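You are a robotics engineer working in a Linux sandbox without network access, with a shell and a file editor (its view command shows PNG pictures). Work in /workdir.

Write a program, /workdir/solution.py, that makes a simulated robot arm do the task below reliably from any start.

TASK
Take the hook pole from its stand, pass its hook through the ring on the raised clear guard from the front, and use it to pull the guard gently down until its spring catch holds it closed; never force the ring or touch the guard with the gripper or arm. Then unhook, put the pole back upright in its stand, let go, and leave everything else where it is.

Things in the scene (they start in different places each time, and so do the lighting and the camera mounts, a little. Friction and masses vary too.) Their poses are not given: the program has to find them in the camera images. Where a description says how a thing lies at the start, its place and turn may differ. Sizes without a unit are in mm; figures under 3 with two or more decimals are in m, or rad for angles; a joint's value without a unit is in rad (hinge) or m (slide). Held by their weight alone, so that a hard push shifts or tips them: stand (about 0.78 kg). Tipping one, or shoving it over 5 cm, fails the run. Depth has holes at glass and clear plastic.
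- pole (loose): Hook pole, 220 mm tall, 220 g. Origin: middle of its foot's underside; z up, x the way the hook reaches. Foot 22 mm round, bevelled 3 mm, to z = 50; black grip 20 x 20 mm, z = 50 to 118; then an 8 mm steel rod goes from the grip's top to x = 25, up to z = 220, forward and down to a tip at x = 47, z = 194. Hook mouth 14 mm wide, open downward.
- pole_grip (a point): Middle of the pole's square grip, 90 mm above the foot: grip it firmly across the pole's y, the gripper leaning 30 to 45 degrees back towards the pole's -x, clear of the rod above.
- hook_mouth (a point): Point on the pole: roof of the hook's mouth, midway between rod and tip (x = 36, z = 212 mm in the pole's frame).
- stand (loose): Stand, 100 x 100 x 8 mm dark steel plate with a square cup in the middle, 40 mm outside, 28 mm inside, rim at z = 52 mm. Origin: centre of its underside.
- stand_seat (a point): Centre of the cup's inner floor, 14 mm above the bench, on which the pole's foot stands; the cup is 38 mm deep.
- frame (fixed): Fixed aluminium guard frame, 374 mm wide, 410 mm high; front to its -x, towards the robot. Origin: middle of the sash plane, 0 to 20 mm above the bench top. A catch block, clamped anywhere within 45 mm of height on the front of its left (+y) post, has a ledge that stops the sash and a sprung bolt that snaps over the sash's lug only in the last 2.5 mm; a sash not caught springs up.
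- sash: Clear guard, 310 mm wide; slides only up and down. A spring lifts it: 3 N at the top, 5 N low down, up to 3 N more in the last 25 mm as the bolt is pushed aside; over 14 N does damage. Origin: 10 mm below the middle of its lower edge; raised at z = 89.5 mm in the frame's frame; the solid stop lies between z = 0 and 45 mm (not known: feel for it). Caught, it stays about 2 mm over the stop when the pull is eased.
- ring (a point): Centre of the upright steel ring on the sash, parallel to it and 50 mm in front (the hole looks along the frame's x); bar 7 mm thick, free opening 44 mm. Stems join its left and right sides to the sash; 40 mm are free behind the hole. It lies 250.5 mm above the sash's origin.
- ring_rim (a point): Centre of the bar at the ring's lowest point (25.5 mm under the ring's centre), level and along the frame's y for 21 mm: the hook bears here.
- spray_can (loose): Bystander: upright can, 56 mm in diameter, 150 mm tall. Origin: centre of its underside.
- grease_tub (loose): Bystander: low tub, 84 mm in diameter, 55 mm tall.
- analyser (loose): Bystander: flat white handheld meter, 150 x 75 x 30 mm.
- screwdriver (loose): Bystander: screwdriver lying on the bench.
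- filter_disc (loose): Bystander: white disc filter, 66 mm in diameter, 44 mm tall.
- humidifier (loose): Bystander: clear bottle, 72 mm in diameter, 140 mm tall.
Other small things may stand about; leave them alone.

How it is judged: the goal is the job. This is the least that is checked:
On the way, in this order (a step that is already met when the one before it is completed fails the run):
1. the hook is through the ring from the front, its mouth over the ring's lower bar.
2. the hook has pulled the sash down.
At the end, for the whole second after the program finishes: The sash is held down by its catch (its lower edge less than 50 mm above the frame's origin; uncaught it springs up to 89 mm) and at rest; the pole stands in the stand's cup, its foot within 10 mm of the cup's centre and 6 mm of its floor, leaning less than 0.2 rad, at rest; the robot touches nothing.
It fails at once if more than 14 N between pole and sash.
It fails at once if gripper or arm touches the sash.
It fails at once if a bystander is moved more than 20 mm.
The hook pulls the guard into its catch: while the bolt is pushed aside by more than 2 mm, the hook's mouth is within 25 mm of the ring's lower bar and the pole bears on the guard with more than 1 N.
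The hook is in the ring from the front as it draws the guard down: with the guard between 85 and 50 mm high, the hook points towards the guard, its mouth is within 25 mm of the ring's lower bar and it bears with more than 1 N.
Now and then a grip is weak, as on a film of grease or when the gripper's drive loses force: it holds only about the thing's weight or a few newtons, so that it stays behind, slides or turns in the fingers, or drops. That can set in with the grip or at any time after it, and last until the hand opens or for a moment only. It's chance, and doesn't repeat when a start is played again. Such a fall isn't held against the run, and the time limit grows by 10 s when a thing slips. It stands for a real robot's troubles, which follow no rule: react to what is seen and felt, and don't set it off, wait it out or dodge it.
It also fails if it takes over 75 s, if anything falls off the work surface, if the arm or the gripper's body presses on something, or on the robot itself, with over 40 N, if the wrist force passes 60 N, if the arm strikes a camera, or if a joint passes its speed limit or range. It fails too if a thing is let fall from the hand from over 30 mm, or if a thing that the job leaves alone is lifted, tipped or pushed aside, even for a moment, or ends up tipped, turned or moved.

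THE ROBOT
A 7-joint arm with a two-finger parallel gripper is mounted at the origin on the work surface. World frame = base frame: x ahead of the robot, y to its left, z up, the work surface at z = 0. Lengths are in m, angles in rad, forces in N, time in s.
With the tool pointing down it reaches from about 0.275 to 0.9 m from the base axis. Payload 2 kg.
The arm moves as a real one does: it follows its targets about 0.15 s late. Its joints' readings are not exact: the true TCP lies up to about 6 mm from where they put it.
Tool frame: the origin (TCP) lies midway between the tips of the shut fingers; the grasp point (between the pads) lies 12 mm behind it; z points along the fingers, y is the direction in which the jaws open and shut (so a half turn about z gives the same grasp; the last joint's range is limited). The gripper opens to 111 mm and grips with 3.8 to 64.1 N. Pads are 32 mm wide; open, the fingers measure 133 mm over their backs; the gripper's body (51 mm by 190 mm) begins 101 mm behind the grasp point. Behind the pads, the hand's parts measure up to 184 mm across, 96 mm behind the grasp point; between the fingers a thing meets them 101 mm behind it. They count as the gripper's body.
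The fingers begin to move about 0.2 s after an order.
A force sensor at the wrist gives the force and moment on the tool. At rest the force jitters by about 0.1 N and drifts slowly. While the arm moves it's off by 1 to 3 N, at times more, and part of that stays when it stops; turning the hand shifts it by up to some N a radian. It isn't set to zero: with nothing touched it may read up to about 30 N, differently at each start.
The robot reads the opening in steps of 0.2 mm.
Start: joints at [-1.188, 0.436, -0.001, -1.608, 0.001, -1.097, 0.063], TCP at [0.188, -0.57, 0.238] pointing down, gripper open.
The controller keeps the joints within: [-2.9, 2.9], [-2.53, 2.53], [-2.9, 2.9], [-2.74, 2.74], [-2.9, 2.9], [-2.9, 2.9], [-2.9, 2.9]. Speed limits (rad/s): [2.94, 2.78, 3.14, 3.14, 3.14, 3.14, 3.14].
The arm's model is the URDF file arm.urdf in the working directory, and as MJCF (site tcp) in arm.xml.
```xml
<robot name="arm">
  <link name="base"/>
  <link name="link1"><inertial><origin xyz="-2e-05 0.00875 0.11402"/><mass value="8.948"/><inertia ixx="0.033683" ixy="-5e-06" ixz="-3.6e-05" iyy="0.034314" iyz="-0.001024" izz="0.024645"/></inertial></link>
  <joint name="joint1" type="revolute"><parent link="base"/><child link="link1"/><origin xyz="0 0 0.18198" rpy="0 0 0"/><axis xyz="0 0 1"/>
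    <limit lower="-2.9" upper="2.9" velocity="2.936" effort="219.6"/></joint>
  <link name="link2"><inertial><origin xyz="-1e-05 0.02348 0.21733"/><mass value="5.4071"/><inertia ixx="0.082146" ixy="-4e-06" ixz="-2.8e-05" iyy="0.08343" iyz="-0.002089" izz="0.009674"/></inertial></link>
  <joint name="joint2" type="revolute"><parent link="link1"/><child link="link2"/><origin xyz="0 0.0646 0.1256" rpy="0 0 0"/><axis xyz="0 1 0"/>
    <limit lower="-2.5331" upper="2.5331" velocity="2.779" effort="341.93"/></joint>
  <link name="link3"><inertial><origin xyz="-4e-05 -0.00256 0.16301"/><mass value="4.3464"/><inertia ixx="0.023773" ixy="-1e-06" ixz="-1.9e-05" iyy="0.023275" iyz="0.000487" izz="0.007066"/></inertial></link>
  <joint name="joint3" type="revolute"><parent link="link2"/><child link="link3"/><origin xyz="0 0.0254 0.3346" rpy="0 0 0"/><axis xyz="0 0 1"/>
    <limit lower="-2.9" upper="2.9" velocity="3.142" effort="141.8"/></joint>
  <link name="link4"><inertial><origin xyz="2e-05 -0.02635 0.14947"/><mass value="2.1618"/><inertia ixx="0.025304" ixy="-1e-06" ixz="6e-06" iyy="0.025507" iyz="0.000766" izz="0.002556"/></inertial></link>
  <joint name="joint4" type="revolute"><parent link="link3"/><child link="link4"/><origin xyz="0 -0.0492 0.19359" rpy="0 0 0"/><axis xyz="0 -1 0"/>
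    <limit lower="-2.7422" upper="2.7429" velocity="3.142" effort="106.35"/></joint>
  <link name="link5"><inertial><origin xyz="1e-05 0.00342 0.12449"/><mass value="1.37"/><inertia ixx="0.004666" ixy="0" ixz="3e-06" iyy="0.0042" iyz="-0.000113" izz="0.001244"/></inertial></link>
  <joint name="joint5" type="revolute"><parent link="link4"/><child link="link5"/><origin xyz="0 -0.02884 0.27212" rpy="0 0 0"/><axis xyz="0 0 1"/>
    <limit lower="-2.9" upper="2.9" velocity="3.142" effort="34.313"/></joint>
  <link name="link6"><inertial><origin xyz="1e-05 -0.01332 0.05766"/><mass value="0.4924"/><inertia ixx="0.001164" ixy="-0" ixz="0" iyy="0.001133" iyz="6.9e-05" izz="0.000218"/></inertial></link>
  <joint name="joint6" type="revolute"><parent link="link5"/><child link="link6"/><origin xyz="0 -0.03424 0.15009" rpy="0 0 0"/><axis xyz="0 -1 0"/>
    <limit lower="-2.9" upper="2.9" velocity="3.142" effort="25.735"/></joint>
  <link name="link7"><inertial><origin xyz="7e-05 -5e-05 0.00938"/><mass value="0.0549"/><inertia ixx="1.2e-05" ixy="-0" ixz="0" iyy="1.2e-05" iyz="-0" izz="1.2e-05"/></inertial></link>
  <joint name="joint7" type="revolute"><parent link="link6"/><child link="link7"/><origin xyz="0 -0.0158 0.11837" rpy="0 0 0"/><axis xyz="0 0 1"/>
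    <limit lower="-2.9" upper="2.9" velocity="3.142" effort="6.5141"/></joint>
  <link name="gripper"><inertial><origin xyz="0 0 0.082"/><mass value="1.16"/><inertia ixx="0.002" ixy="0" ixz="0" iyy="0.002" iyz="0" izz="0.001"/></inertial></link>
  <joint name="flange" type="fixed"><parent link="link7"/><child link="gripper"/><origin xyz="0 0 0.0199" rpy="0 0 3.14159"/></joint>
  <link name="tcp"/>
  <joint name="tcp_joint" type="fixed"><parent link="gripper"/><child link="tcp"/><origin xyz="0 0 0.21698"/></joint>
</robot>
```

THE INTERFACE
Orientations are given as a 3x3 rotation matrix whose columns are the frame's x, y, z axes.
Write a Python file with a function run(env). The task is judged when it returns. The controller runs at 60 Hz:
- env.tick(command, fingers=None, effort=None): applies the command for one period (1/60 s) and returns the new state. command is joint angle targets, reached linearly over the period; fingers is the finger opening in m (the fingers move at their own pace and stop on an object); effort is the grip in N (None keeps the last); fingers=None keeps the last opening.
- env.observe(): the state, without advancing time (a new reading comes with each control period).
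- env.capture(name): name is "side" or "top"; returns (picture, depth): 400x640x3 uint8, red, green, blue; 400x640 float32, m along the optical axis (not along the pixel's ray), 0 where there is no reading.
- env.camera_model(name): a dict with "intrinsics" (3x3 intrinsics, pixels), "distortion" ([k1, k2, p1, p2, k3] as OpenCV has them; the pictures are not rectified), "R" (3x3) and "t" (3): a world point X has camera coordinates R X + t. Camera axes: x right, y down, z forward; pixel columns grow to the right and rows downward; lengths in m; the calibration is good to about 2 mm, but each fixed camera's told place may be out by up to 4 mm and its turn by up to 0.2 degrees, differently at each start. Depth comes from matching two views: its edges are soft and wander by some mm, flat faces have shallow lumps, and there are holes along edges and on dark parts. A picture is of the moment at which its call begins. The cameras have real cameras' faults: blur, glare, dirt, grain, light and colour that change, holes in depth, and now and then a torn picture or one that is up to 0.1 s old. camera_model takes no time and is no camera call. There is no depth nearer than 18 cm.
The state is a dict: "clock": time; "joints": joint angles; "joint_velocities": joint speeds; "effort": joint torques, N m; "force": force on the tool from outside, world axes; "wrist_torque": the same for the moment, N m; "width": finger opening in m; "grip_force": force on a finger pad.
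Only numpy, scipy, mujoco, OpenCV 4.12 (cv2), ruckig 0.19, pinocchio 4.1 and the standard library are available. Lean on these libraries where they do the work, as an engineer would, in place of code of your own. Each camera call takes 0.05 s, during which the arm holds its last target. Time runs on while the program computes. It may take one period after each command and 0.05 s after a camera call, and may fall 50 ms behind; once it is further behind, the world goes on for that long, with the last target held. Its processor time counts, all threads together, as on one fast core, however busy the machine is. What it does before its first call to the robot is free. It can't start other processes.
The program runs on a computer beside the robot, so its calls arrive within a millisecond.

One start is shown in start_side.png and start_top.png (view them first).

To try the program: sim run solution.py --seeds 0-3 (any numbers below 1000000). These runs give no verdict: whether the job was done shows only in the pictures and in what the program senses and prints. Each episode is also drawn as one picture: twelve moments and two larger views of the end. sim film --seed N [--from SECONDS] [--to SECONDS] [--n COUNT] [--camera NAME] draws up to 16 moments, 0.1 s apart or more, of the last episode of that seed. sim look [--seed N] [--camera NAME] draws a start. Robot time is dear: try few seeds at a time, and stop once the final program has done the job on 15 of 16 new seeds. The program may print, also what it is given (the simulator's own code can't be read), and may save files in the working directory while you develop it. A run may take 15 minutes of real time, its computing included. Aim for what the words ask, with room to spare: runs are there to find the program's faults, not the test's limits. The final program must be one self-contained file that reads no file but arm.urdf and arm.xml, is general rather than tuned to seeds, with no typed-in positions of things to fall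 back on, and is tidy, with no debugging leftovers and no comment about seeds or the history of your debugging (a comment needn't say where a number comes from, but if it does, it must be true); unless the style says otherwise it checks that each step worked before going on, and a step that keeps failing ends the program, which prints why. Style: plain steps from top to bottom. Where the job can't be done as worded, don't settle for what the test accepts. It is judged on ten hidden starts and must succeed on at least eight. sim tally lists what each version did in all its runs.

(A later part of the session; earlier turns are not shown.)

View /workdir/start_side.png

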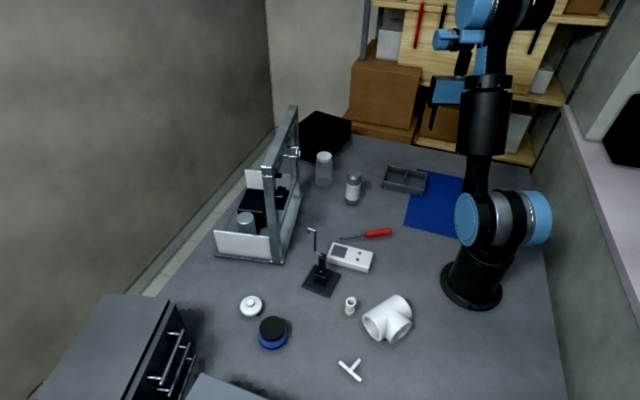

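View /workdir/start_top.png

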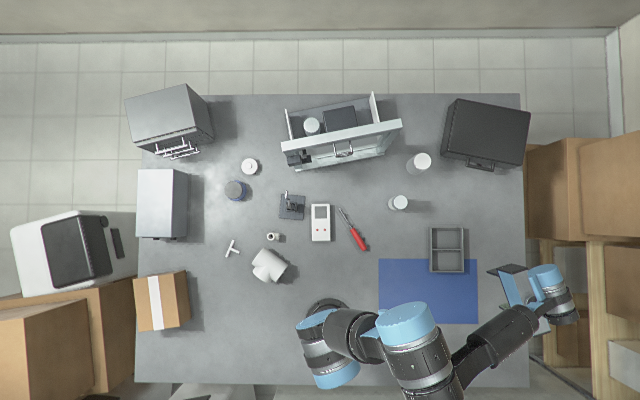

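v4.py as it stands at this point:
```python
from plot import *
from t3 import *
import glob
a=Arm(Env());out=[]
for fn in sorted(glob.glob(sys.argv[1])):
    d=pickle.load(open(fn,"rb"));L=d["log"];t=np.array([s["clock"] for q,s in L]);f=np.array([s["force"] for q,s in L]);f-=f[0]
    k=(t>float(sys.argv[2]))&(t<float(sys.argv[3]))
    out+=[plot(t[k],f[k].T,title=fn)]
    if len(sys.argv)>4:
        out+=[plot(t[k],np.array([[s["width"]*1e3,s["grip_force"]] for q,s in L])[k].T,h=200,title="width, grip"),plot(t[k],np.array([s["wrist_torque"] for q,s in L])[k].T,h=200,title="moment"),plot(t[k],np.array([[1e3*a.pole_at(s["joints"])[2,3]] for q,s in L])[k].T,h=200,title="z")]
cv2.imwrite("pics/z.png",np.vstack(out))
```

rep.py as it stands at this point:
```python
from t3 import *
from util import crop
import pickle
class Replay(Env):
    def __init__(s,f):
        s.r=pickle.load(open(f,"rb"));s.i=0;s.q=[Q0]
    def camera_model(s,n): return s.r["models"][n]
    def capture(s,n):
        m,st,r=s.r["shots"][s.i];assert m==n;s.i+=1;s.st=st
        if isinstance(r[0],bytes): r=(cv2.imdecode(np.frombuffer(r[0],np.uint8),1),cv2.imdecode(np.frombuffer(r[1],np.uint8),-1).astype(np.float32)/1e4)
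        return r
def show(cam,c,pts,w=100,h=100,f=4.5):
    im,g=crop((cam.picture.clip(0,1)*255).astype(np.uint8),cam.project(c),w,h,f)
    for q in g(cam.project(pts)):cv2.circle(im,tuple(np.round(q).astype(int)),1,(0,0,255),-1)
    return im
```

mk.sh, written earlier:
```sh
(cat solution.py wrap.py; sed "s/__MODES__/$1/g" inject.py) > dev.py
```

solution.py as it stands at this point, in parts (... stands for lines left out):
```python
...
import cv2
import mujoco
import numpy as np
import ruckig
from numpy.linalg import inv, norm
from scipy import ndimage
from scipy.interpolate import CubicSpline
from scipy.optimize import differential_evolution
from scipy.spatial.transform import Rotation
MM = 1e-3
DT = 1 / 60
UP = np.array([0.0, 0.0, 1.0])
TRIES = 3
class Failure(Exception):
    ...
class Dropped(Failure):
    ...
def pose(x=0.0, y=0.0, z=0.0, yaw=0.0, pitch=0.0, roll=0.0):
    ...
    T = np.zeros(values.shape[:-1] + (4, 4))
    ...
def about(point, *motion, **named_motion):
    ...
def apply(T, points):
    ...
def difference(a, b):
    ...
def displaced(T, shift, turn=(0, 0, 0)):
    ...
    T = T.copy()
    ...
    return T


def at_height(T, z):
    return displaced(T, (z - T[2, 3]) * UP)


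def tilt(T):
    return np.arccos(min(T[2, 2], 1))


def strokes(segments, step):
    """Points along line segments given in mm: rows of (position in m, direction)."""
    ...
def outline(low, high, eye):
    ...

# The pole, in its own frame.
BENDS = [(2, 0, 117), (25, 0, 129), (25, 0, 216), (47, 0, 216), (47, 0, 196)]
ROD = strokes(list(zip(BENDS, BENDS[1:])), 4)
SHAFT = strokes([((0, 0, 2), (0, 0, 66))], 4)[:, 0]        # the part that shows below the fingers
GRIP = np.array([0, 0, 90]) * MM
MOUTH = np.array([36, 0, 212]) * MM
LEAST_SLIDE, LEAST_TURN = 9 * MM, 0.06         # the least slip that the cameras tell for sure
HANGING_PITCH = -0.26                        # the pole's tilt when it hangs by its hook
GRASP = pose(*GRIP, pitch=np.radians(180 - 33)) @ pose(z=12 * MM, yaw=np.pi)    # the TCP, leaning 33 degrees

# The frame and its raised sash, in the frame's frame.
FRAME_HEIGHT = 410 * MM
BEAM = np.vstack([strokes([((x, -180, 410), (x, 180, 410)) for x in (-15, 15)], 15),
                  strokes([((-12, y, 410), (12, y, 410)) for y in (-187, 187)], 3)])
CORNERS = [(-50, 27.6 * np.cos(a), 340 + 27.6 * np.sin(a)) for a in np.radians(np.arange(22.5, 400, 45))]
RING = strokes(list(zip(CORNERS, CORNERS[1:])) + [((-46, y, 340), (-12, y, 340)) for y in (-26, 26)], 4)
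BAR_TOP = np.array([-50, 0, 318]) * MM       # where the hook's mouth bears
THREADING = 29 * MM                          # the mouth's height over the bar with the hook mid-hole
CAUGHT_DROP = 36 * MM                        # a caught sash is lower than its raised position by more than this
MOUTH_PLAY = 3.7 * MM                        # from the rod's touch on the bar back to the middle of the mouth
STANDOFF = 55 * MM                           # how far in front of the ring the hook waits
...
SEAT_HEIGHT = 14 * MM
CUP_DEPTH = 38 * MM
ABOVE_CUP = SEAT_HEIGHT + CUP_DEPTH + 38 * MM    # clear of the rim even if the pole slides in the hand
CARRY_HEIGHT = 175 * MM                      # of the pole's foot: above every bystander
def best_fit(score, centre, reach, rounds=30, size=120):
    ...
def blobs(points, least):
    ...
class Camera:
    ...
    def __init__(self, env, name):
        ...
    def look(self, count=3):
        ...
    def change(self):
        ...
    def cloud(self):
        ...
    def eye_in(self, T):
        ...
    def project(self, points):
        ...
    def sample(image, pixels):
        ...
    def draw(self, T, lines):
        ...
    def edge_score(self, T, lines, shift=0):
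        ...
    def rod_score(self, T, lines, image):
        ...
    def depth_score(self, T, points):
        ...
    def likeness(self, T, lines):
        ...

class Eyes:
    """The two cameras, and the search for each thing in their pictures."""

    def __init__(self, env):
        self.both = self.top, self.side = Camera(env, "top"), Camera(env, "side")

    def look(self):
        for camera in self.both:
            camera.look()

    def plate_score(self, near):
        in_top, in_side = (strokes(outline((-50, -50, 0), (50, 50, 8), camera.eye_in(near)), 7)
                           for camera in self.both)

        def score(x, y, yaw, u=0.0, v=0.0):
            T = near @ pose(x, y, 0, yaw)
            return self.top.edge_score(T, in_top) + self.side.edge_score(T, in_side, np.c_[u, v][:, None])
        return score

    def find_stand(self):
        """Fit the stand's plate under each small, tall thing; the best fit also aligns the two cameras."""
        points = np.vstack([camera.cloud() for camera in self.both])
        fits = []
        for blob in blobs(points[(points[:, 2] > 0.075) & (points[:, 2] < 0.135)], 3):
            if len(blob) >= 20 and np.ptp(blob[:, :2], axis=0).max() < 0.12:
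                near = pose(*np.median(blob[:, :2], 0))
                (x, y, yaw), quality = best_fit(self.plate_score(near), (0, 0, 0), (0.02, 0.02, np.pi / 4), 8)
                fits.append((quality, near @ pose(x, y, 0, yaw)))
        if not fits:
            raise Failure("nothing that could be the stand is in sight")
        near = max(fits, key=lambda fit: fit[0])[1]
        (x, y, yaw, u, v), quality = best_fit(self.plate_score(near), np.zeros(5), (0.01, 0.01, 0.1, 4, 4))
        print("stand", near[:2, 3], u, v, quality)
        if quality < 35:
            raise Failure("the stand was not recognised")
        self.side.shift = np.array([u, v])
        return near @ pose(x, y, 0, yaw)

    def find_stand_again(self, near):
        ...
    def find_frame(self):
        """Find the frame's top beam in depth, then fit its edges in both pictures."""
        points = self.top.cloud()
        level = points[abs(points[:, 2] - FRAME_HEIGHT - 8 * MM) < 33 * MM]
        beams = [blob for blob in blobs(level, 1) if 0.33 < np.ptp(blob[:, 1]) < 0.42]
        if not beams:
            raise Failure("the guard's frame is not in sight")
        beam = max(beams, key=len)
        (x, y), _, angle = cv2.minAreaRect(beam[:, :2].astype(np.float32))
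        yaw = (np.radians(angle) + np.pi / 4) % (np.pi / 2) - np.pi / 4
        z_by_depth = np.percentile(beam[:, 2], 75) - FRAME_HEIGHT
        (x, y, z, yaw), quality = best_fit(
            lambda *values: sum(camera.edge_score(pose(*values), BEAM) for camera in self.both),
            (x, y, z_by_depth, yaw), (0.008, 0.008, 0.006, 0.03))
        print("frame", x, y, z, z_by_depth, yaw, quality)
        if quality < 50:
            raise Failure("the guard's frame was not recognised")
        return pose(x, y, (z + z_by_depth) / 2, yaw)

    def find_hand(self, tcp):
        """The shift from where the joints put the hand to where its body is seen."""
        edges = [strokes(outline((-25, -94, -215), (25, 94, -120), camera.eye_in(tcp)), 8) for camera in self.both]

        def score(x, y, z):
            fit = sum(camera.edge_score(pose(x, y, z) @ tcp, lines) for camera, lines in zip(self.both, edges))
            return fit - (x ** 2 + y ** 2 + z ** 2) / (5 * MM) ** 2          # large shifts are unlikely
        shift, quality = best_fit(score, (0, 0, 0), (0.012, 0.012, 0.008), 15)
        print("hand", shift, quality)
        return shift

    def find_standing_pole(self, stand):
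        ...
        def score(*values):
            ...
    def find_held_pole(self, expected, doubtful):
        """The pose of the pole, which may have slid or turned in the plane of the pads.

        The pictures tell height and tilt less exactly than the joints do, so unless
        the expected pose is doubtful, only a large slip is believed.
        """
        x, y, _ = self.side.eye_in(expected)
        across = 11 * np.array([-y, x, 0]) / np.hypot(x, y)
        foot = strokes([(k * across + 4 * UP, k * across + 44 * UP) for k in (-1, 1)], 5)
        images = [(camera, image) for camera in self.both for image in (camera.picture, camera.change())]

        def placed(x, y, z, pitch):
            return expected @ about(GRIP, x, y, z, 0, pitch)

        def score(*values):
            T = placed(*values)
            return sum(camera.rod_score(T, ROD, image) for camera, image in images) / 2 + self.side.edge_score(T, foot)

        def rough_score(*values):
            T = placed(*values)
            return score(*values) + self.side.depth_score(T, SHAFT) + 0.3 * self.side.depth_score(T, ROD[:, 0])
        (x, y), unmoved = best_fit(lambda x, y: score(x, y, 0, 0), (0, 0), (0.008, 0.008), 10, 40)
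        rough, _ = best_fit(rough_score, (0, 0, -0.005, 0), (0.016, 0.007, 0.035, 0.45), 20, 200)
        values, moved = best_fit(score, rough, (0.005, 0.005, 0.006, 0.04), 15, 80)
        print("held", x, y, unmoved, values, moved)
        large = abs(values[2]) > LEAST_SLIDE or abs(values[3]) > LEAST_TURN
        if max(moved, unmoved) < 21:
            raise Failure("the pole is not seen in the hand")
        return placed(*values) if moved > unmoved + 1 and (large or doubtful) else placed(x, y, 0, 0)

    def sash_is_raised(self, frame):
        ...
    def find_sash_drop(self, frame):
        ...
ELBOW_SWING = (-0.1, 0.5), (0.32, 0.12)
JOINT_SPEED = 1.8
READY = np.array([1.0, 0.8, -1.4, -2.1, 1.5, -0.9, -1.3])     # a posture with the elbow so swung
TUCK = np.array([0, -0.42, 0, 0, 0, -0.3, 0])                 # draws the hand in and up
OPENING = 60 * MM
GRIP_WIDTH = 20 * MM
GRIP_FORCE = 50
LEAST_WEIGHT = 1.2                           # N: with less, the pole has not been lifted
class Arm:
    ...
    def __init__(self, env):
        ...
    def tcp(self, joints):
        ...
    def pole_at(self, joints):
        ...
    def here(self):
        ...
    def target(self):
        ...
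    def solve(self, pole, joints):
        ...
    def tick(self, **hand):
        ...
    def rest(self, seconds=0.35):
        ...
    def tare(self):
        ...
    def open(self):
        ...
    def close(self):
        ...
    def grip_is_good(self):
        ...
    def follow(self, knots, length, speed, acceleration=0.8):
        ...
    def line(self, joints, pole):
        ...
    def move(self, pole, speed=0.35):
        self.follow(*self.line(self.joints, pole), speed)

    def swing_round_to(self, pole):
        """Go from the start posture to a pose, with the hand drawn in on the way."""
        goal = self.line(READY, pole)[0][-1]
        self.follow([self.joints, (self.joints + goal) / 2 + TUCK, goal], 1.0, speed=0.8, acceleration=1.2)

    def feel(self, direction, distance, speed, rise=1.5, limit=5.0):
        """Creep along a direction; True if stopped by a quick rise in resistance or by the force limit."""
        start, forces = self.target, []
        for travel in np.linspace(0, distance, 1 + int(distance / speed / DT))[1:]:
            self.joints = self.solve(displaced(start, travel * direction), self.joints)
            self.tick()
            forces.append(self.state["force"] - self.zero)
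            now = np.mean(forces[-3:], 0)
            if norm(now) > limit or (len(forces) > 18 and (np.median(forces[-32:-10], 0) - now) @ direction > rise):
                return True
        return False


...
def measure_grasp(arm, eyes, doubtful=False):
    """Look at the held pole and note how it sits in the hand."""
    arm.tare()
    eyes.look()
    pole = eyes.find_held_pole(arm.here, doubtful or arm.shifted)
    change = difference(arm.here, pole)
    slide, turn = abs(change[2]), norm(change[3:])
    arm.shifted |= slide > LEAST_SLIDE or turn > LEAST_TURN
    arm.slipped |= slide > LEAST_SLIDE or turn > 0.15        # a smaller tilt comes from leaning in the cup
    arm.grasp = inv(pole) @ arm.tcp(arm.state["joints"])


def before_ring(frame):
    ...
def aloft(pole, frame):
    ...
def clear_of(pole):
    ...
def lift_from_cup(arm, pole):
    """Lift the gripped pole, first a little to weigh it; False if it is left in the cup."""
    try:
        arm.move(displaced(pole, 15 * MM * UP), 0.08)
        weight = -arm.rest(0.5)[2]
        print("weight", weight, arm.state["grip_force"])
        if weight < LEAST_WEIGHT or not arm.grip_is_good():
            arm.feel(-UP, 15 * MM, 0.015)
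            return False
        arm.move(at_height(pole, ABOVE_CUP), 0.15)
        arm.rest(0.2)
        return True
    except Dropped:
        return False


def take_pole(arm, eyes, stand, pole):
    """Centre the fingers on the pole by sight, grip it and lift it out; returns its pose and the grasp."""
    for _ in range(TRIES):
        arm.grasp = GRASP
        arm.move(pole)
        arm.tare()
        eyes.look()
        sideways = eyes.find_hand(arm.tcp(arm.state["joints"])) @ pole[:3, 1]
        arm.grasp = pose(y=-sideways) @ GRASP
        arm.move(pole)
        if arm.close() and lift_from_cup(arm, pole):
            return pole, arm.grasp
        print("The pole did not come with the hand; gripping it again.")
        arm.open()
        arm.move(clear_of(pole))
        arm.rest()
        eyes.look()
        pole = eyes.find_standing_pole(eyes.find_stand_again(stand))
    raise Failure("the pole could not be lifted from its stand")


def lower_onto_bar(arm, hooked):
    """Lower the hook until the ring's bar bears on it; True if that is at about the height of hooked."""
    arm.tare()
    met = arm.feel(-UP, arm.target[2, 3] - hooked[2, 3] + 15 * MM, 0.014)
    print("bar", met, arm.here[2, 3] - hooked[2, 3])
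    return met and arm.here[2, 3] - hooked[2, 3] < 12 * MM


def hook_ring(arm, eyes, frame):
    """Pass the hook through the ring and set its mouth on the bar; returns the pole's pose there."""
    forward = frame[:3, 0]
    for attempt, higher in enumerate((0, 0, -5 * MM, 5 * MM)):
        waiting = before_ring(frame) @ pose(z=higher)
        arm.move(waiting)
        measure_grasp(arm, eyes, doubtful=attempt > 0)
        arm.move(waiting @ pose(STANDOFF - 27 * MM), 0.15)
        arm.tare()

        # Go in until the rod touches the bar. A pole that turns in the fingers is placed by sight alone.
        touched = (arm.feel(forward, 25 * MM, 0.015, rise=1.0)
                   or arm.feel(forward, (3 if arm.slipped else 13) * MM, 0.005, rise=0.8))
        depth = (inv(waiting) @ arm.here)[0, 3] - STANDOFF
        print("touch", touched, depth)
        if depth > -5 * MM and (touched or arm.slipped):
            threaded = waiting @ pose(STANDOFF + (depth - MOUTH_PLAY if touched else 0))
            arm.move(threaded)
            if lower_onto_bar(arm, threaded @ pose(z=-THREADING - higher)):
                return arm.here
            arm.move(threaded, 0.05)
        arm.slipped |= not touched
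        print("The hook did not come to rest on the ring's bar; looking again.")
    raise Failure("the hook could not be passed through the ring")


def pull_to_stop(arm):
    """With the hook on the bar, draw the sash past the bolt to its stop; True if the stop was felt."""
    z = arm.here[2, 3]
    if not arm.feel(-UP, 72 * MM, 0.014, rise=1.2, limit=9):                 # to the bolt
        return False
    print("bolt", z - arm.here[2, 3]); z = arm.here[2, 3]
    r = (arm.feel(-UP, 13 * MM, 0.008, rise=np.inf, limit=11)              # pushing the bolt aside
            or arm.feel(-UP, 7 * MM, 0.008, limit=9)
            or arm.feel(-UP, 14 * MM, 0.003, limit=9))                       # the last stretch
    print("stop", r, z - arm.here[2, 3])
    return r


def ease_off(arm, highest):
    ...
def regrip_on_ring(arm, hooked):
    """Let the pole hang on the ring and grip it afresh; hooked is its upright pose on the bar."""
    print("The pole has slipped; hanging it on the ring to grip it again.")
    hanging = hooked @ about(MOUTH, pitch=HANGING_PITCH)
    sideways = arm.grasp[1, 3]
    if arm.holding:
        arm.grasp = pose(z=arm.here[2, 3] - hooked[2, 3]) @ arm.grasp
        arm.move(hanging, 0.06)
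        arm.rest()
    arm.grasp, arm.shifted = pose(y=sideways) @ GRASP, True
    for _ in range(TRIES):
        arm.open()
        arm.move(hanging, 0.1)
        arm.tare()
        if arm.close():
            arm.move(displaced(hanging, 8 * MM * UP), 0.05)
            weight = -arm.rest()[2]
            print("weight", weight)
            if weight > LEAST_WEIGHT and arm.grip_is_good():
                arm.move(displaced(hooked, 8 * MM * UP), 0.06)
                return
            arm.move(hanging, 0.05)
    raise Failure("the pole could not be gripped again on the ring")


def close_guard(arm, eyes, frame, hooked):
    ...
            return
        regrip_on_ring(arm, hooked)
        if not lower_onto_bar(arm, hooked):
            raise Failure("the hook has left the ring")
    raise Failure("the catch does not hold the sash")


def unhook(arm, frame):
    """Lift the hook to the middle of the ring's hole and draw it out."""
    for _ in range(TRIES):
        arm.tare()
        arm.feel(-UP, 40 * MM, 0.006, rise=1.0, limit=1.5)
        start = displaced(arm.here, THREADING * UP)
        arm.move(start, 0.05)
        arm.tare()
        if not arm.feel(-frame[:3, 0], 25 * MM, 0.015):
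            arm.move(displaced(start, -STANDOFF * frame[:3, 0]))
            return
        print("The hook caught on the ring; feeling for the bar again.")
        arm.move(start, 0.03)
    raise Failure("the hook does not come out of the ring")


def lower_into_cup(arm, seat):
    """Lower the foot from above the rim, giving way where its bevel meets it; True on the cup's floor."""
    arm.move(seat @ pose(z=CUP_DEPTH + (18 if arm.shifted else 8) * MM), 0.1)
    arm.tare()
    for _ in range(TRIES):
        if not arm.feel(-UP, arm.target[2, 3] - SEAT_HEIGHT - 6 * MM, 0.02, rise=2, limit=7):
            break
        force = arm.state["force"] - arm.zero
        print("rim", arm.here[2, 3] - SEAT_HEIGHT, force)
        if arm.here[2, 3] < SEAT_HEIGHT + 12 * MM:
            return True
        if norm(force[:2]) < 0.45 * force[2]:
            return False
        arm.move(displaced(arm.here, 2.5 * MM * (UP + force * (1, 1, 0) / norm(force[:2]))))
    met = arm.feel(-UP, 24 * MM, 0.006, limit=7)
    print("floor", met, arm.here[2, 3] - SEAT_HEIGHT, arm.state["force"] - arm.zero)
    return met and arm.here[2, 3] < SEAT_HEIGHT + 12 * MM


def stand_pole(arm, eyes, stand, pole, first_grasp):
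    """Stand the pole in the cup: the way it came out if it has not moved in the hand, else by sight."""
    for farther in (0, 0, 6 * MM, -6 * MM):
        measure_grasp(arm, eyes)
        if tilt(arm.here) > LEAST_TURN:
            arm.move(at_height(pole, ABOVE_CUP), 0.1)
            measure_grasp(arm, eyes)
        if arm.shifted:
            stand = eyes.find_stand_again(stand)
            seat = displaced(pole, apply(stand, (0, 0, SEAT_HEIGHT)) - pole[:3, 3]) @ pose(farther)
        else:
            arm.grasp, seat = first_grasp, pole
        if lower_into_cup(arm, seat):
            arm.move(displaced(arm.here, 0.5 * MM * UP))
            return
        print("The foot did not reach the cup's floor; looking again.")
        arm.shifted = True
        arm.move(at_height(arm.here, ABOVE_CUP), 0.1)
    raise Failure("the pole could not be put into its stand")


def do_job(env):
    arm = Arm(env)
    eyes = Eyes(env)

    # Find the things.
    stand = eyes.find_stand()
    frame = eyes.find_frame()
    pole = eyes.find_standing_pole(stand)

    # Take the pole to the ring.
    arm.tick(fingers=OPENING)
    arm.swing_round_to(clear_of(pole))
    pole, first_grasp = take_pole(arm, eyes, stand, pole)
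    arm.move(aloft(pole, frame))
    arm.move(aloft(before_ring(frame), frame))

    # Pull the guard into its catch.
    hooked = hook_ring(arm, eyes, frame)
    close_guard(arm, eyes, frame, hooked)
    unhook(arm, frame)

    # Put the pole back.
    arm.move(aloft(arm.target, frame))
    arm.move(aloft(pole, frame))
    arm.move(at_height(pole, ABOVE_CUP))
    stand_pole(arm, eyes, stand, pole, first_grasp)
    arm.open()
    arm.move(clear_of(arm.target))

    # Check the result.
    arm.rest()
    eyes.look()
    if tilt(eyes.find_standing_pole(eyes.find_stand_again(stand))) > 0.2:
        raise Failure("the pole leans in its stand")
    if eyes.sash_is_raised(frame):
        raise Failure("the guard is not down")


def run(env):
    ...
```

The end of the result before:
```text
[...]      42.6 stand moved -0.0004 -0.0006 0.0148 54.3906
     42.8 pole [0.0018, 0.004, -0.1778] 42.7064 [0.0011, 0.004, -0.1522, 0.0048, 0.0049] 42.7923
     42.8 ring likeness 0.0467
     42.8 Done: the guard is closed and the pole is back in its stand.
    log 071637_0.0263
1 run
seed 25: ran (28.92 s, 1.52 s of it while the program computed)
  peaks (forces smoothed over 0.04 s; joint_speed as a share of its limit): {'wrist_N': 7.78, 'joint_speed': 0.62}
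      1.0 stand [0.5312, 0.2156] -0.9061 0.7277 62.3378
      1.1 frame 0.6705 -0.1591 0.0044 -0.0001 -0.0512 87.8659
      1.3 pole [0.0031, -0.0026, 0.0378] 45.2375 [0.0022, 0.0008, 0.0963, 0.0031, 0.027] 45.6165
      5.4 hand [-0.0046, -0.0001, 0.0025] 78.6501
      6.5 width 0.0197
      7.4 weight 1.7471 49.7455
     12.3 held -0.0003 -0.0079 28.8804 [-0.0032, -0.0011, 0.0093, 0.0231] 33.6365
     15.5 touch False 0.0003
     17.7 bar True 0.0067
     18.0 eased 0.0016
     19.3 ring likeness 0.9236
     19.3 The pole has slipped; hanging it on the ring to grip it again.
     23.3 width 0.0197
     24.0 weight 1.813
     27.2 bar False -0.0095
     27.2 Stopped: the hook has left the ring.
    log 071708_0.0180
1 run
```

```bash
cd /workdir; python3 v4.py "data/r_*0.0180*" 14 28 w; sim film --seed 25 --from 19 --to 28 --n 6 --camera side
```

View /workdir/pics/z.png

```text
picture: /workdir/pics/part_1_25.png
```

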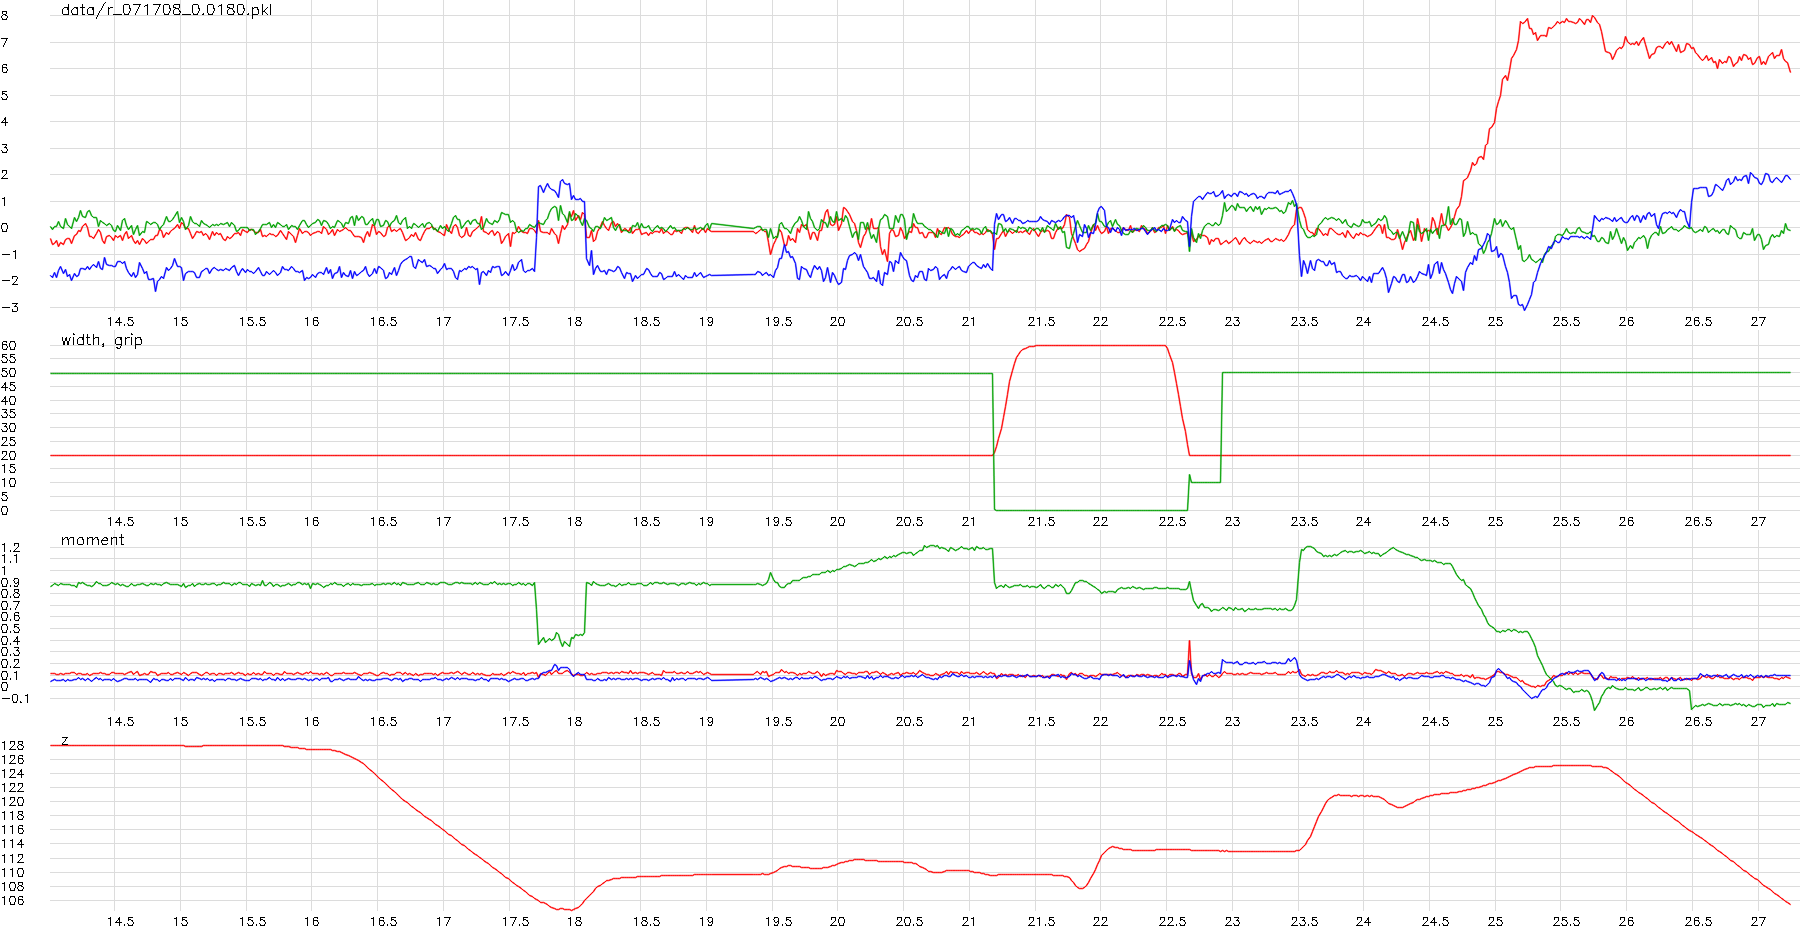

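```bash
cd /workdir; python3 - <<'E'
s=open("solution.py").read()
def rep(a,b):
    global s
    assert a in s,a
    s=s.replace(a,b)
def between(a,b,new):
    global s
    i=s.index(a);j=s.index(b,i);s=s[:i]+new+s[j:]
between("        z_by_depth =","    def find_hand",'''        z = np.percentile(beam[:, 2], 78) - FRAME_HEIGHT

        def score(x, y, yaw, u, v):
            T = pose(x, y, z, yaw)
            return self.top.edge_score(T, BEAM) + self.side.edge_score(T, BEAM, np.c_[u, v][:, None])
        (x, y, yaw, u, v), quality = best_fit(score, (x, y, yaw, 0, 0), (0.008, 0.008, 0.03, 2, 2))
        print("frame", x, y, z, yaw, u, v, quality)
        if quality < 50:
            raise Failure("the guard's frame was not recognised")
        frame = pose(x, y, z, yaw)
        self.alignments.append((apply(frame, BAR_TOP), self.side.shift + (u, v)))
        return frame

''')
rep("then fit its edges in both pictures.","then fit its edges, aligning the cameras there too.")
rep('''        self.side.shift = np.array([u, v])
''','''        self.side.shift = np.array([u, v])
        self.alignments.append((near[:3, 3], self.side.shift))
''')
between("\n    def look(self):","    def plate_score",'''        self.alignments = []                 # (place, the side camera's shift that fits the top camera there)

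    def look(self, near):
        """Take new pictures, aligned for the place of the given pose."""
        _, self.side.shift = min(self.alignments, key=lambda known: norm(known[0][:2] - near[:2, 3]))
        for camera in self.both:
            camera.look()

''')
rep("    eyes.look()\n    pole = eyes.find_held_pole","    eyes.look(arm.here)\n    pole = eyes.find_held_pole")
rep("        eyes.look()\n        sideways","        eyes.look(stand)\n        sideways")
rep("        eyes.look()\n        pole = eyes.find_st","        eyes.look(stand)\n        pole = eyes.find_st")
rep("        eyes.look()\n        if not eyes.sash","        eyes.look(hooked)\n        if not eyes.sash")
rep("    eyes.look()\n    if tilt","    eyes.look(stand)\n    if tilt")
assert "eyes.look()" not in s
rep("(x, y), unmoved = best_fit(lambda x, y: score(x, y, 0, 0), (0, 0), (0.008, 0.008), 10, 40)","(x, y, _), unmoved = best_fit(lambda x, y, z: score(x, y, z, 0), (0, 0, 0), (0.01, 0.01, 0.005), 15, 60)")
rep("= 9 * MM, 0.06 ","= 12 * MM, 0.06")
s=s.replace("SEAT_HEIGHT + 12 * MM","SEAT_HEIGHT + CUP_DEPTH / 2")
between("        # Go in until","        print(\"The hook did not come",'''        # Go in until the rod is against the bar. If that is not felt, the pole has turned in the fingers.
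        touched = arm.feel(forward, 25 * MM, 0.015, rise=1.0) or arm.feel(forward, 13 * MM, 0.005, rise=0.8)
        arm.slipped |= not touched
        depth = (inv(waiting) @ arm.here)[0, 3] - STANDOFF
        print("touch", touched, depth)
        if depth > -4 * MM:
            threaded = waiting @ pose(STANDOFF + depth - MOUTH_PLAY)
            arm.move(threaded)
            if lower_onto_bar(arm, threaded @ pose(z=-THREADING - higher)):
                return arm.here
            arm.move(threaded, 0.05)
''')
rep('''    def feel(self''','''    def yield_to(self, pole, seconds=1.5):
        """Move slowly to a nearby pose, giving way to any force that is met."""
        start, given = self.target, np.zeros(3)
        change = difference(start, pole)
        for share in np.sin(np.linspace(0, np.pi / 2, round(seconds / DT))) ** 2:
            self.joints = self.solve(displaced(start, share * change[:3] + given, share * change[3:]), self.joints)
            self.tick()
            force = self.state["force"] - self.zero
            given += (force - force.clip(-0.8, 0.8)) * 3 * MM * DT

    def feel(self''')
rep("        arm.move(hanging, 0.06)\n","        arm.yield_to(hanging)\n")
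rep("                arm.move(displaced(hooked, 8 * MM * UP), 0.06)\n","                arm.tare()\n                arm.yield_to(hooked @ pose(MOUTH_PLAY, 0, 8 * MM))    # hanging, the bar lay against the tip\n")
rep("            weight = -arm.rest()[2]\n","            weight = -arm.rest(0.5)[2]\n")
rep("                arm.tare()\n                arm.yield_to(hooked","                arm.zero = arm.zero - weight * UP\n                arm.yield_to(hooked")
open("solution.py","w").write(s)
E
python3 - <<'E'
import sys;sys.path.insert(0,"/workdir")
from rep import *
import glob,solution
for fn in sorted(glob.glob("old/r_071[1-3]*")+glob.glob("data/r_*")):
    rec=[];solution.print=lambda *a:rec.append(a)
    env=Replay(fn);a=Arm(env);e=Eyes(env);S=e.find_stand();F=e.find_frame();P=e.find_standing_pole(S);N=env.r["notes"]
    old=[n for t,n in N if n[0]=="frame"][0];bar=[n for t,n in N if n[0]=="bar"][0];sw=[n for t,n in N if n[0]=="hand"][0][1]@P[:3,1]
    e.look(S);a.grasp=pose(y=-sw)@GRASP;e.look(F@pose(-.1));e.find_held_pole(a.pole_at(env.st["joints"]),False);h=rec[-1]
    print(fn[-10:-4],"uv",np.array(rec[1][5:7]),"bar err %.1f"%(1e3*(bar[2]+(old[3]+old[4])/2-F[2,3])),"xy",np.array(h[1:3])*1e3,h[4]*1e3,round(h[3],1),round(h[5]-h[3],1))
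E
```

```text
0.0042 uv [ 0.183 -1.261] bar err 2.4 xy [-1.016  6.785] [-1.935  7.708 -9.159 14.347] 40.7 1.6
0.0160 uv [0.237 0.59 ] bar err 26.0 xy [3.953 1.688] [ 3.091  1.499 -7.419 18.621] 39.0 1.6
0.0263 uv [-0.707  0.992] bar err 1.2 xy [-1.14   1.098] [-3.885  3.232  2.829 38.815] 37.7 2.1
0.0180 uv [-0.003 -1.07 ] bar err 8.7 xy [-0.733 -1.543] [-2.855 -1.236  5.01  24.02 ] 33.0 0.7
0.0181 uv [-0.141 -0.104] bar err 0.9 xy [ 1.676 -9.596] [ 0.594 -9.141  0.377 12.796] 39.1 0.7
0.0123 uv [-0.22   1.022] bar err -0.1 xy [ 0.814 -2.714] [ 0.375 -2.904  1.551  6.04 ] 39.8 0.1
0.0314 uv [0.096 0.236] bar err 1.2 xy [ 0.59  -2.327] [ 0.625 -2.301 -4.86  -2.139] 45.6 0.0
0.0157 uv [0.163 0.219] bar err 2.3 xy [4.137 1.862] [-3.099  1.587  4.34  85.16 ] 25.8 2.5
0.0113 uv [-0.454  0.765] bar err 0.8 xy [-1.446  0.237] [-1.713  0.175  0.22   6.451] 37.9 0.1
0.0005 uv [0.712 1.188] bar err -0.2 xy [ 4.201 -0.168] [ 1.743 -0.069  1.205 26.958] 33.5 1.3
0.0042 uv [ 0.117 -1.234] bar err 4.5 xy [ 7.664 -6.212] [ 0.324 -8.614 -7.106 88.623] 32.5 12.6
0.0160 uv [0.226 0.601] bar err 1.4 xy [4.698 4.792] [ 3.129  4.349 -5.556 39.488] 37.8 4.2
0.0066 uv [-1.797  0.147] bar err 0.5 xy [-1.357 -1.344] [-1.766 -1.197  1.519  7.348] 37.8 0.2
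0.0170 uv [0.405 0.034] bar err 1.0 xy [2.983 0.189] [ 1.804 -0.111 -2.529 18.461] 33.2 0.9
0.0263 uv [-0.651  0.984] bar err -2.8 xy [4.292 8.533] [-2.777  8.307  3.839 94.006] 36.7 8.3
0.0180 uv [-0.003 -1.07 ] bar err 1.4 xy [-1.555 -1.678] [-2.097 -1.899  3.104 26.186] 33.2 0.5
```

```bash
cd /workdir; python3 - <<'E'
s=open("solution.py").read()
def rep(a,b):
    global s
    assert a in s,a
    s=s.replace(a,b)
def between(a,b,new):
    global s
    i=s.index(a);j=s.index(b,i);s=s[:i]+new+s[j:]
rep("arm.zero = arm.zero - weight * UP","arm.tare()")
rep("(0, 0, 0), (0.01, 0.01, 0.005), 15, 60)","(0, 0, 0), (0.01, 0.012, 0.005), 15, 60)")
rep("(0, 0, -0.005, 0), (0.016, 0.007, 0.035, 0.45), 20, 200)","(0, y / 2, -0.012, 0), (0.016, 0.009, 0.04, 0.45), 22, 200)")
rep("def tilt(T):",'''def upright(T):
    return pose(*T[:3, 3], np.arctan2(-T[0, 1], T[1, 1]))


def tilt(T):''')
between("def hook_ring","def pull_to_stop",'''def thread_hook(arm, waiting, hooked):
    """Go into the ring until the rod is against the bar, centre the mouth and lower it; True on the bar."""
    forward = waiting[:3, 0]
    arm.move(waiting @ pose(STANDOFF - 27 * MM), 0.15)
    arm.tare()
    touched = arm.feel(forward, 25 * MM, 0.015, rise=1.0) or arm.feel(forward, 13 * MM, 0.005, rise=0.8)
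    arm.slipped |= not touched               # the pole has turned in the fingers instead of pushing back
    depth = (inv(hooked) @ arm.here)[0, 3]
    print("touch", touched, depth)
    if depth < -4 * MM:                      # stopped by the front of the ring
        return False
    threaded = waiting @ pose(STANDOFF + depth - MOUTH_PLAY)
    arm.move(threaded)
    if lower_onto_bar(arm, hooked):
        return True
    arm.move(threaded, 0.05)
    return False


def hook_ring(arm, eyes, frame):
    """Set the hook on the ring's bar, aiming lower and higher if need be; returns the pole's pose there."""
    hooked = frame @ pose(*BAR_TOP - MOUTH)
    for attempt, higher in enumerate((0, 0, -5 * MM, 5 * MM)):
        waiting = before_ring(frame) @ pose(z=higher)
        arm.move(waiting)
        measure_grasp(arm, eyes, doubtful=attempt > 0)
        try:
            if thread_hook(arm, waiting, hooked):
                return arm.here
        except Dropped:
            if (inv(hooked) @ arm.here)[0, 3] < -8 * MM:
                raise
            return hooked                    # the pole has slid out and is left hanging on the ring
        print("The hook did not come to rest on the ring's bar; looking again.")
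    raise Failure("the hook could not be passed through the ring")


''')
rep("            seat = displaced(pole, apply(stand, (0, 0, SEAT_HEIGHT)) - pole[:3, 3]) @ pose(farther)","            seat = upright(displaced(pole, apply(stand, (0, 0, SEAT_HEIGHT)) - pole[:3, 3])) @ pose(farther)")
rep("            arm.move(at_height(pole, ABOVE_CUP), 0.1)\n            measure","            arm.move(at_height(upright(pole), ABOVE_CUP), 0.1)\n            measure")
rep('''        if lower_into_cup(arm, seat):
            arm.move(displaced(arm.here, 0.5 * MM * UP))
            return
''','''        try:
            if lower_into_cup(arm, seat):
                arm.move(displaced(arm.here, 0.5 * MM * UP))
                return
        except Dropped:
            print("The pole slid out over the cup.")
            return                           # the last look tells whether it went in
''')
between("def unhook","def lower_into_cup",'''def unhook(arm, frame):
    """Feel for the bar, lift the hook to the middle of the ring's hole and draw it out."""
    backward = -frame[:3, 0]
    for _ in range(TRIES):
        arm.tare()
        if not arm.feel(-UP, THREADING + 10 * MM, 0.006, rise=1.0, limit=1.5):
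            raise Failure("the ring's bar is not under the hook")
        hooked = arm.here
        threaded = displaced(hooked, THREADING * UP)
        try:
            arm.move(threaded, 0.05)
            arm.tare()
        except Dropped:
            regrip_on_ring(arm, hooked)
            continue
        if not arm.feel(backward, 25 * MM, 0.015, rise=1.0):
            arm.move(displaced(threaded, STANDOFF * backward))
            return
        print("The hook caught on the ring; feeling for the bar again.")
        arm.move(threaded, 0.03)
    raise Failure("the hook does not come out of the ring")


''')
rep("    arm.move(aloft(pole, frame))\n    arm.move(aloft(before","    arm.move(aloft(pole, frame))\n    arm.move(aloft(before")
open("solution.py","w").write(s)
E
mv data/r_* old/
sh mk.sh '["0.0180",("pull_to_stop",1.0,0.0202,99),"0.0160",("none",0,0,0),"0.0181",("lower_onto_bar",0.6,0.024,0.25),"0.0063",("pull_to_stop",6.9,0.0212,0.03),"0.0121",("unhook",1.6,0.024,0.25)]'; for s in 25-25 20-20 17-17 4-5; do sim run dev.py --seeds $s; done | grep -v -e drawn -e printed
```

```text
seed 25: ran (62.71 s, 2.42 s of it while the program computed)
  peaks (forces smoothed over 0.04 s; joint_speed as a share of its limit): {'wrist_N': 10.69, 'joint_speed': 0.62}
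      1.0 stand [0.5309, 0.2162] -0.874 0.833 62.1669
      1.1 frame 0.6713 -0.1596 0.0001 -0.0514 -0.0718 -1.1583 87.9797
      1.3 pole [0.0022, -0.002, 0.0224] 44.9021 [0.0024, 0.0012, 0.1039, 0.0007, 0.0299] 45.5103
      5.4 hand [-0.003, -0.0003, -0.0004] 78.3076
      6.5 width 0.0197
      7.4 weight 1.7528 49.9572
     12.4 held -0.0012 0.0007 35.535 [-0.0021, 0.0005, 0.0029, 0.017] 35.8859
     16.2 touch True 0.0034
     19.0 bar True 0.0003
     20.0 INJECT ('pull_to_stop', 1.0, 0.0202, 99)
     28.0 eased 0.0753
     29.3 ring likeness 0.889
     29.3 The pole has slipped; hanging it on the ring to grip it again.
     31.2 INJECT off
     33.5 width 0.0197
     34.3 weight 1.9969
     37.2 bar True 0.0003
     39.1 bolt 0.0261
     43.8 stop True 0.0282
     44.3 eased 0.0057
     53.5 held -0.0063 -0.0 36.1896 [-0.0069, -0.0001, -0.0037, 0.0117] 36.5464
     53.5 stand moved -0.0001 -0.0001 0.0111 53.7291
     58.0 floor True -0.0002 [0.2706, 0.3697, 5.679]
     60.7 stand moved -0.0004 -0.0 -0.0095 62.9289
     60.8 pole [-0.0001, 0.0004, -0.0231] 45.5619 [0.0011, 0.0039, 0.089, -0.0121, 0.0338] 47.3788
     60.8 ring likeness 0.0362
     60.8 Done: the guard is closed and the pole is back in its stand.
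    log 072026_0.0180
1 run
seed 20: ran (46.98 s, 2.1 s of it while the program computed)
  peaks (forces smoothed over 0.04 s; joint_speed as a share of its limit): {'wrist_N': 6.37, 'joint_speed': 0.59}
      0.8 stand [0.5173, -0.407] -1.1809 -0.1438 54.2619
      0.9 frame 0.6165 -0.0217 0.0012 0.0083 0.2433 0.5549 89.3609
      1.1 pole [0.0002, 0.0031, 0.0161] 41.942 [0.0008, 0.0039, 0.0484, -0.004, 0.0075] 41.9811
      5.0 hand [-0.0023, -0.0064, 0.0039] 63.9661
      6.3 width 0.0197
      7.2 weight 2.6986 49.9365
     12.6 held 0.0036 0.0019 38.4773 [0.0032, 0.0019, -0.0063, 0.0096] 40.1439
     16.7 touch True 0.0052
     19.4 bar True 0.0011
     23.8 bolt 0.0615
     28.6 stop True 0.0283
     29.0 eased 0.0038
     38.3 held -0.0032 0.0024 34.691 [-0.0042, 0.0025, 0.0041, 0.01] 34.9997
     42.4 floor True -0.0001 [-0.3536, 0.464, 4.0372]
     45.0 stand moved 0.0002 0.0003 0.0022 56.3164
     45.2 pole [0.0001, 0.0025, 0.0511] 41.2165 [0.001, 0.0021, 0.0643, -0.0048, -0.0009] 41.2648
     45.2 ring likeness -0.0449
     45.2 Done: the guard is closed and the pole is back in its stand.
    log 072114_0.0160
1 run
seed 17: ran (18.51 s, 1.41 s of it while the program computed)
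  peaks (forces smoothed over 0.04 s; joint_speed as a share of its limit): {'wrist_N': 3.49, 'joint_speed': 0.55}
      0.9 stand [0.4147, -0.2555] -1.3342 -1.8477 60.9884
      1.0 frame 0.6884 -0.0429 0.0078 -0.0508 0.4088 0.1003 74.1166
      1.2 pole [0.0001, 0.001, -0.0165] 44.7404 [-0.0, 0.0038, 0.0209, -0.0011, 0.0197] 45.0635
      5.1 hand [-0.0045, 0.0016, -0.0017] 53.9316
      6.3 width 0.02
      7.3 weight 2.495 49.5306
     11.8 held 0.0004 0.0041 37.1605 [-0.0005, 0.0043, 0.0007, 0.0124] 37.7542
     15.4 touch True 0.0023
     16.3 INJECT ('lower_onto_bar', 0.6, 0.024, 0.25)
     16.6 bar True 0.0244
     16.9 The hook did not come to rest on the ring's bar; looking again.
     16.9 Stopped: the pole has dropped from the hand.
    log 072140_0.0181
1 run
seed 4: ran (51.06 s, 2.14 s of it while the program computed)
  peaks (forces smoothed over 0.04 s; joint_speed as a share of its limit): {'wrist_N': 7.39, 'joint_speed': 0.62}
      0.8 stand [0.4661, 0.2048] -0.7658 0.8282 70.7952
      0.9 frame 0.6933 0.0009 0.0158 -0.1696 -0.1382 0.2113 85.7388
      1.1 pole [0.0001, 0.0006, 0.1471] 46.8731 [0.0005, 0.0023, 0.3222, -0.0092, 0.0409] 47.2796
      5.3 hand [-0.003, 0.0004, 0.002] 79.3418
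      6.5 width 0.0197
      7.4 weight 2.5313 49.871
     11.8 held -0.0004 -0.0011 38.5601 [-0.0008, -0.0011, -0.0045, 0.0069] 38.7035
     16.0 touch True 0.0055
     18.8 bar True 0.0009
     20.2 bolt 0.0197
     25.0 stop True 0.0284
     25.5 eased 0.0057
     27.1 INJECT ('unhook', 1.6, 0.024, 0.25)
     27.7 The pole has slipped; hanging it on the ring to grip it again.
     30.6 width 0.0197
     31.4 weight 2.4289
     42.0 held -0.004 -0.0003 40.3354 [-0.0035, -0.0008, -0.0065, -0.0057] 40.8529
     42.0 stand moved 0.0004 0.0004 -0.0186 64.5781
     46.4 floor True 0.001 [-2.8139, 0.2463, 4.9769]
     49.1 stand moved 0.0008 0.0001 -0.0059 71.6533
     49.2 pole [0.0025, 0.0039, 0.1977] 48.1199 [0.0026, 0.0037, 0.2026, -0.0, 0.0003] 48.1817
     49.2 ring likeness 0.1006
     49.2 Done: the guard is closed and the pole is back in its stand.
    log 072232_0.0121
seed 5: ran (46.28 s, 2.17 s of it while the program computed)
  peaks (forces smoothed over 0.04 s; joint_speed as a share of its limit): {'wrist_N': 9.01, 'joint_speed': 0.61}
      0.9 stand [0.4006, -0.2121] -0.3953 0.1549 62.1993
      1.0 frame 0.6899 0.0436 0.0068 -0.085 0.3893 -0.2949 85.7953
      1.2 pole [-0.0004, -0.0006, -0.0511] 44.9766 [-0.0019, 0.0039, 0.0244, 0.0093, 0.04] 46.0231
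      5.3 hand [-0.0033, -0.0008, 0.0025] 68.7244
      6.5 width 0.0197
      7.4 weight 1.9888 49.7359
     12.2 held 0.002 -0.0 36.3005 [0.0019, 0.0001, -0.0037, 0.0011] 36.32
     16.6 touch True 0.0069
     19.4 bar True 0.0019
     22.2 bolt 0.0394
     26.3 INJECT ('pull_to_stop', 6.9, 0.0212, 0.03)
     27.7 stop True 0.0305
     28.2 eased 0.0057
     37.2 held -0.0026 0.0035 37.5579 [-0.0016, 0.003, 0.0031, -0.0246] 38.1985
     41.5 floor True -0.0014 [-1.9129, 0.0001, 4.7895]
     44.3 stand moved -0.0003 -0.0021 -0.0596 62.5185
     44.5 pole [0.0027, 0.004, 0.0126] 44.0558 [0.001, 0.004, 0.0212, 0.0108, 0.0033] 44.3813
     44.5 ring likeness -0.1896
     44.5 Done: the guard is closed and the pole is back in its stand.
    log 072230_0.0063
2 run
```

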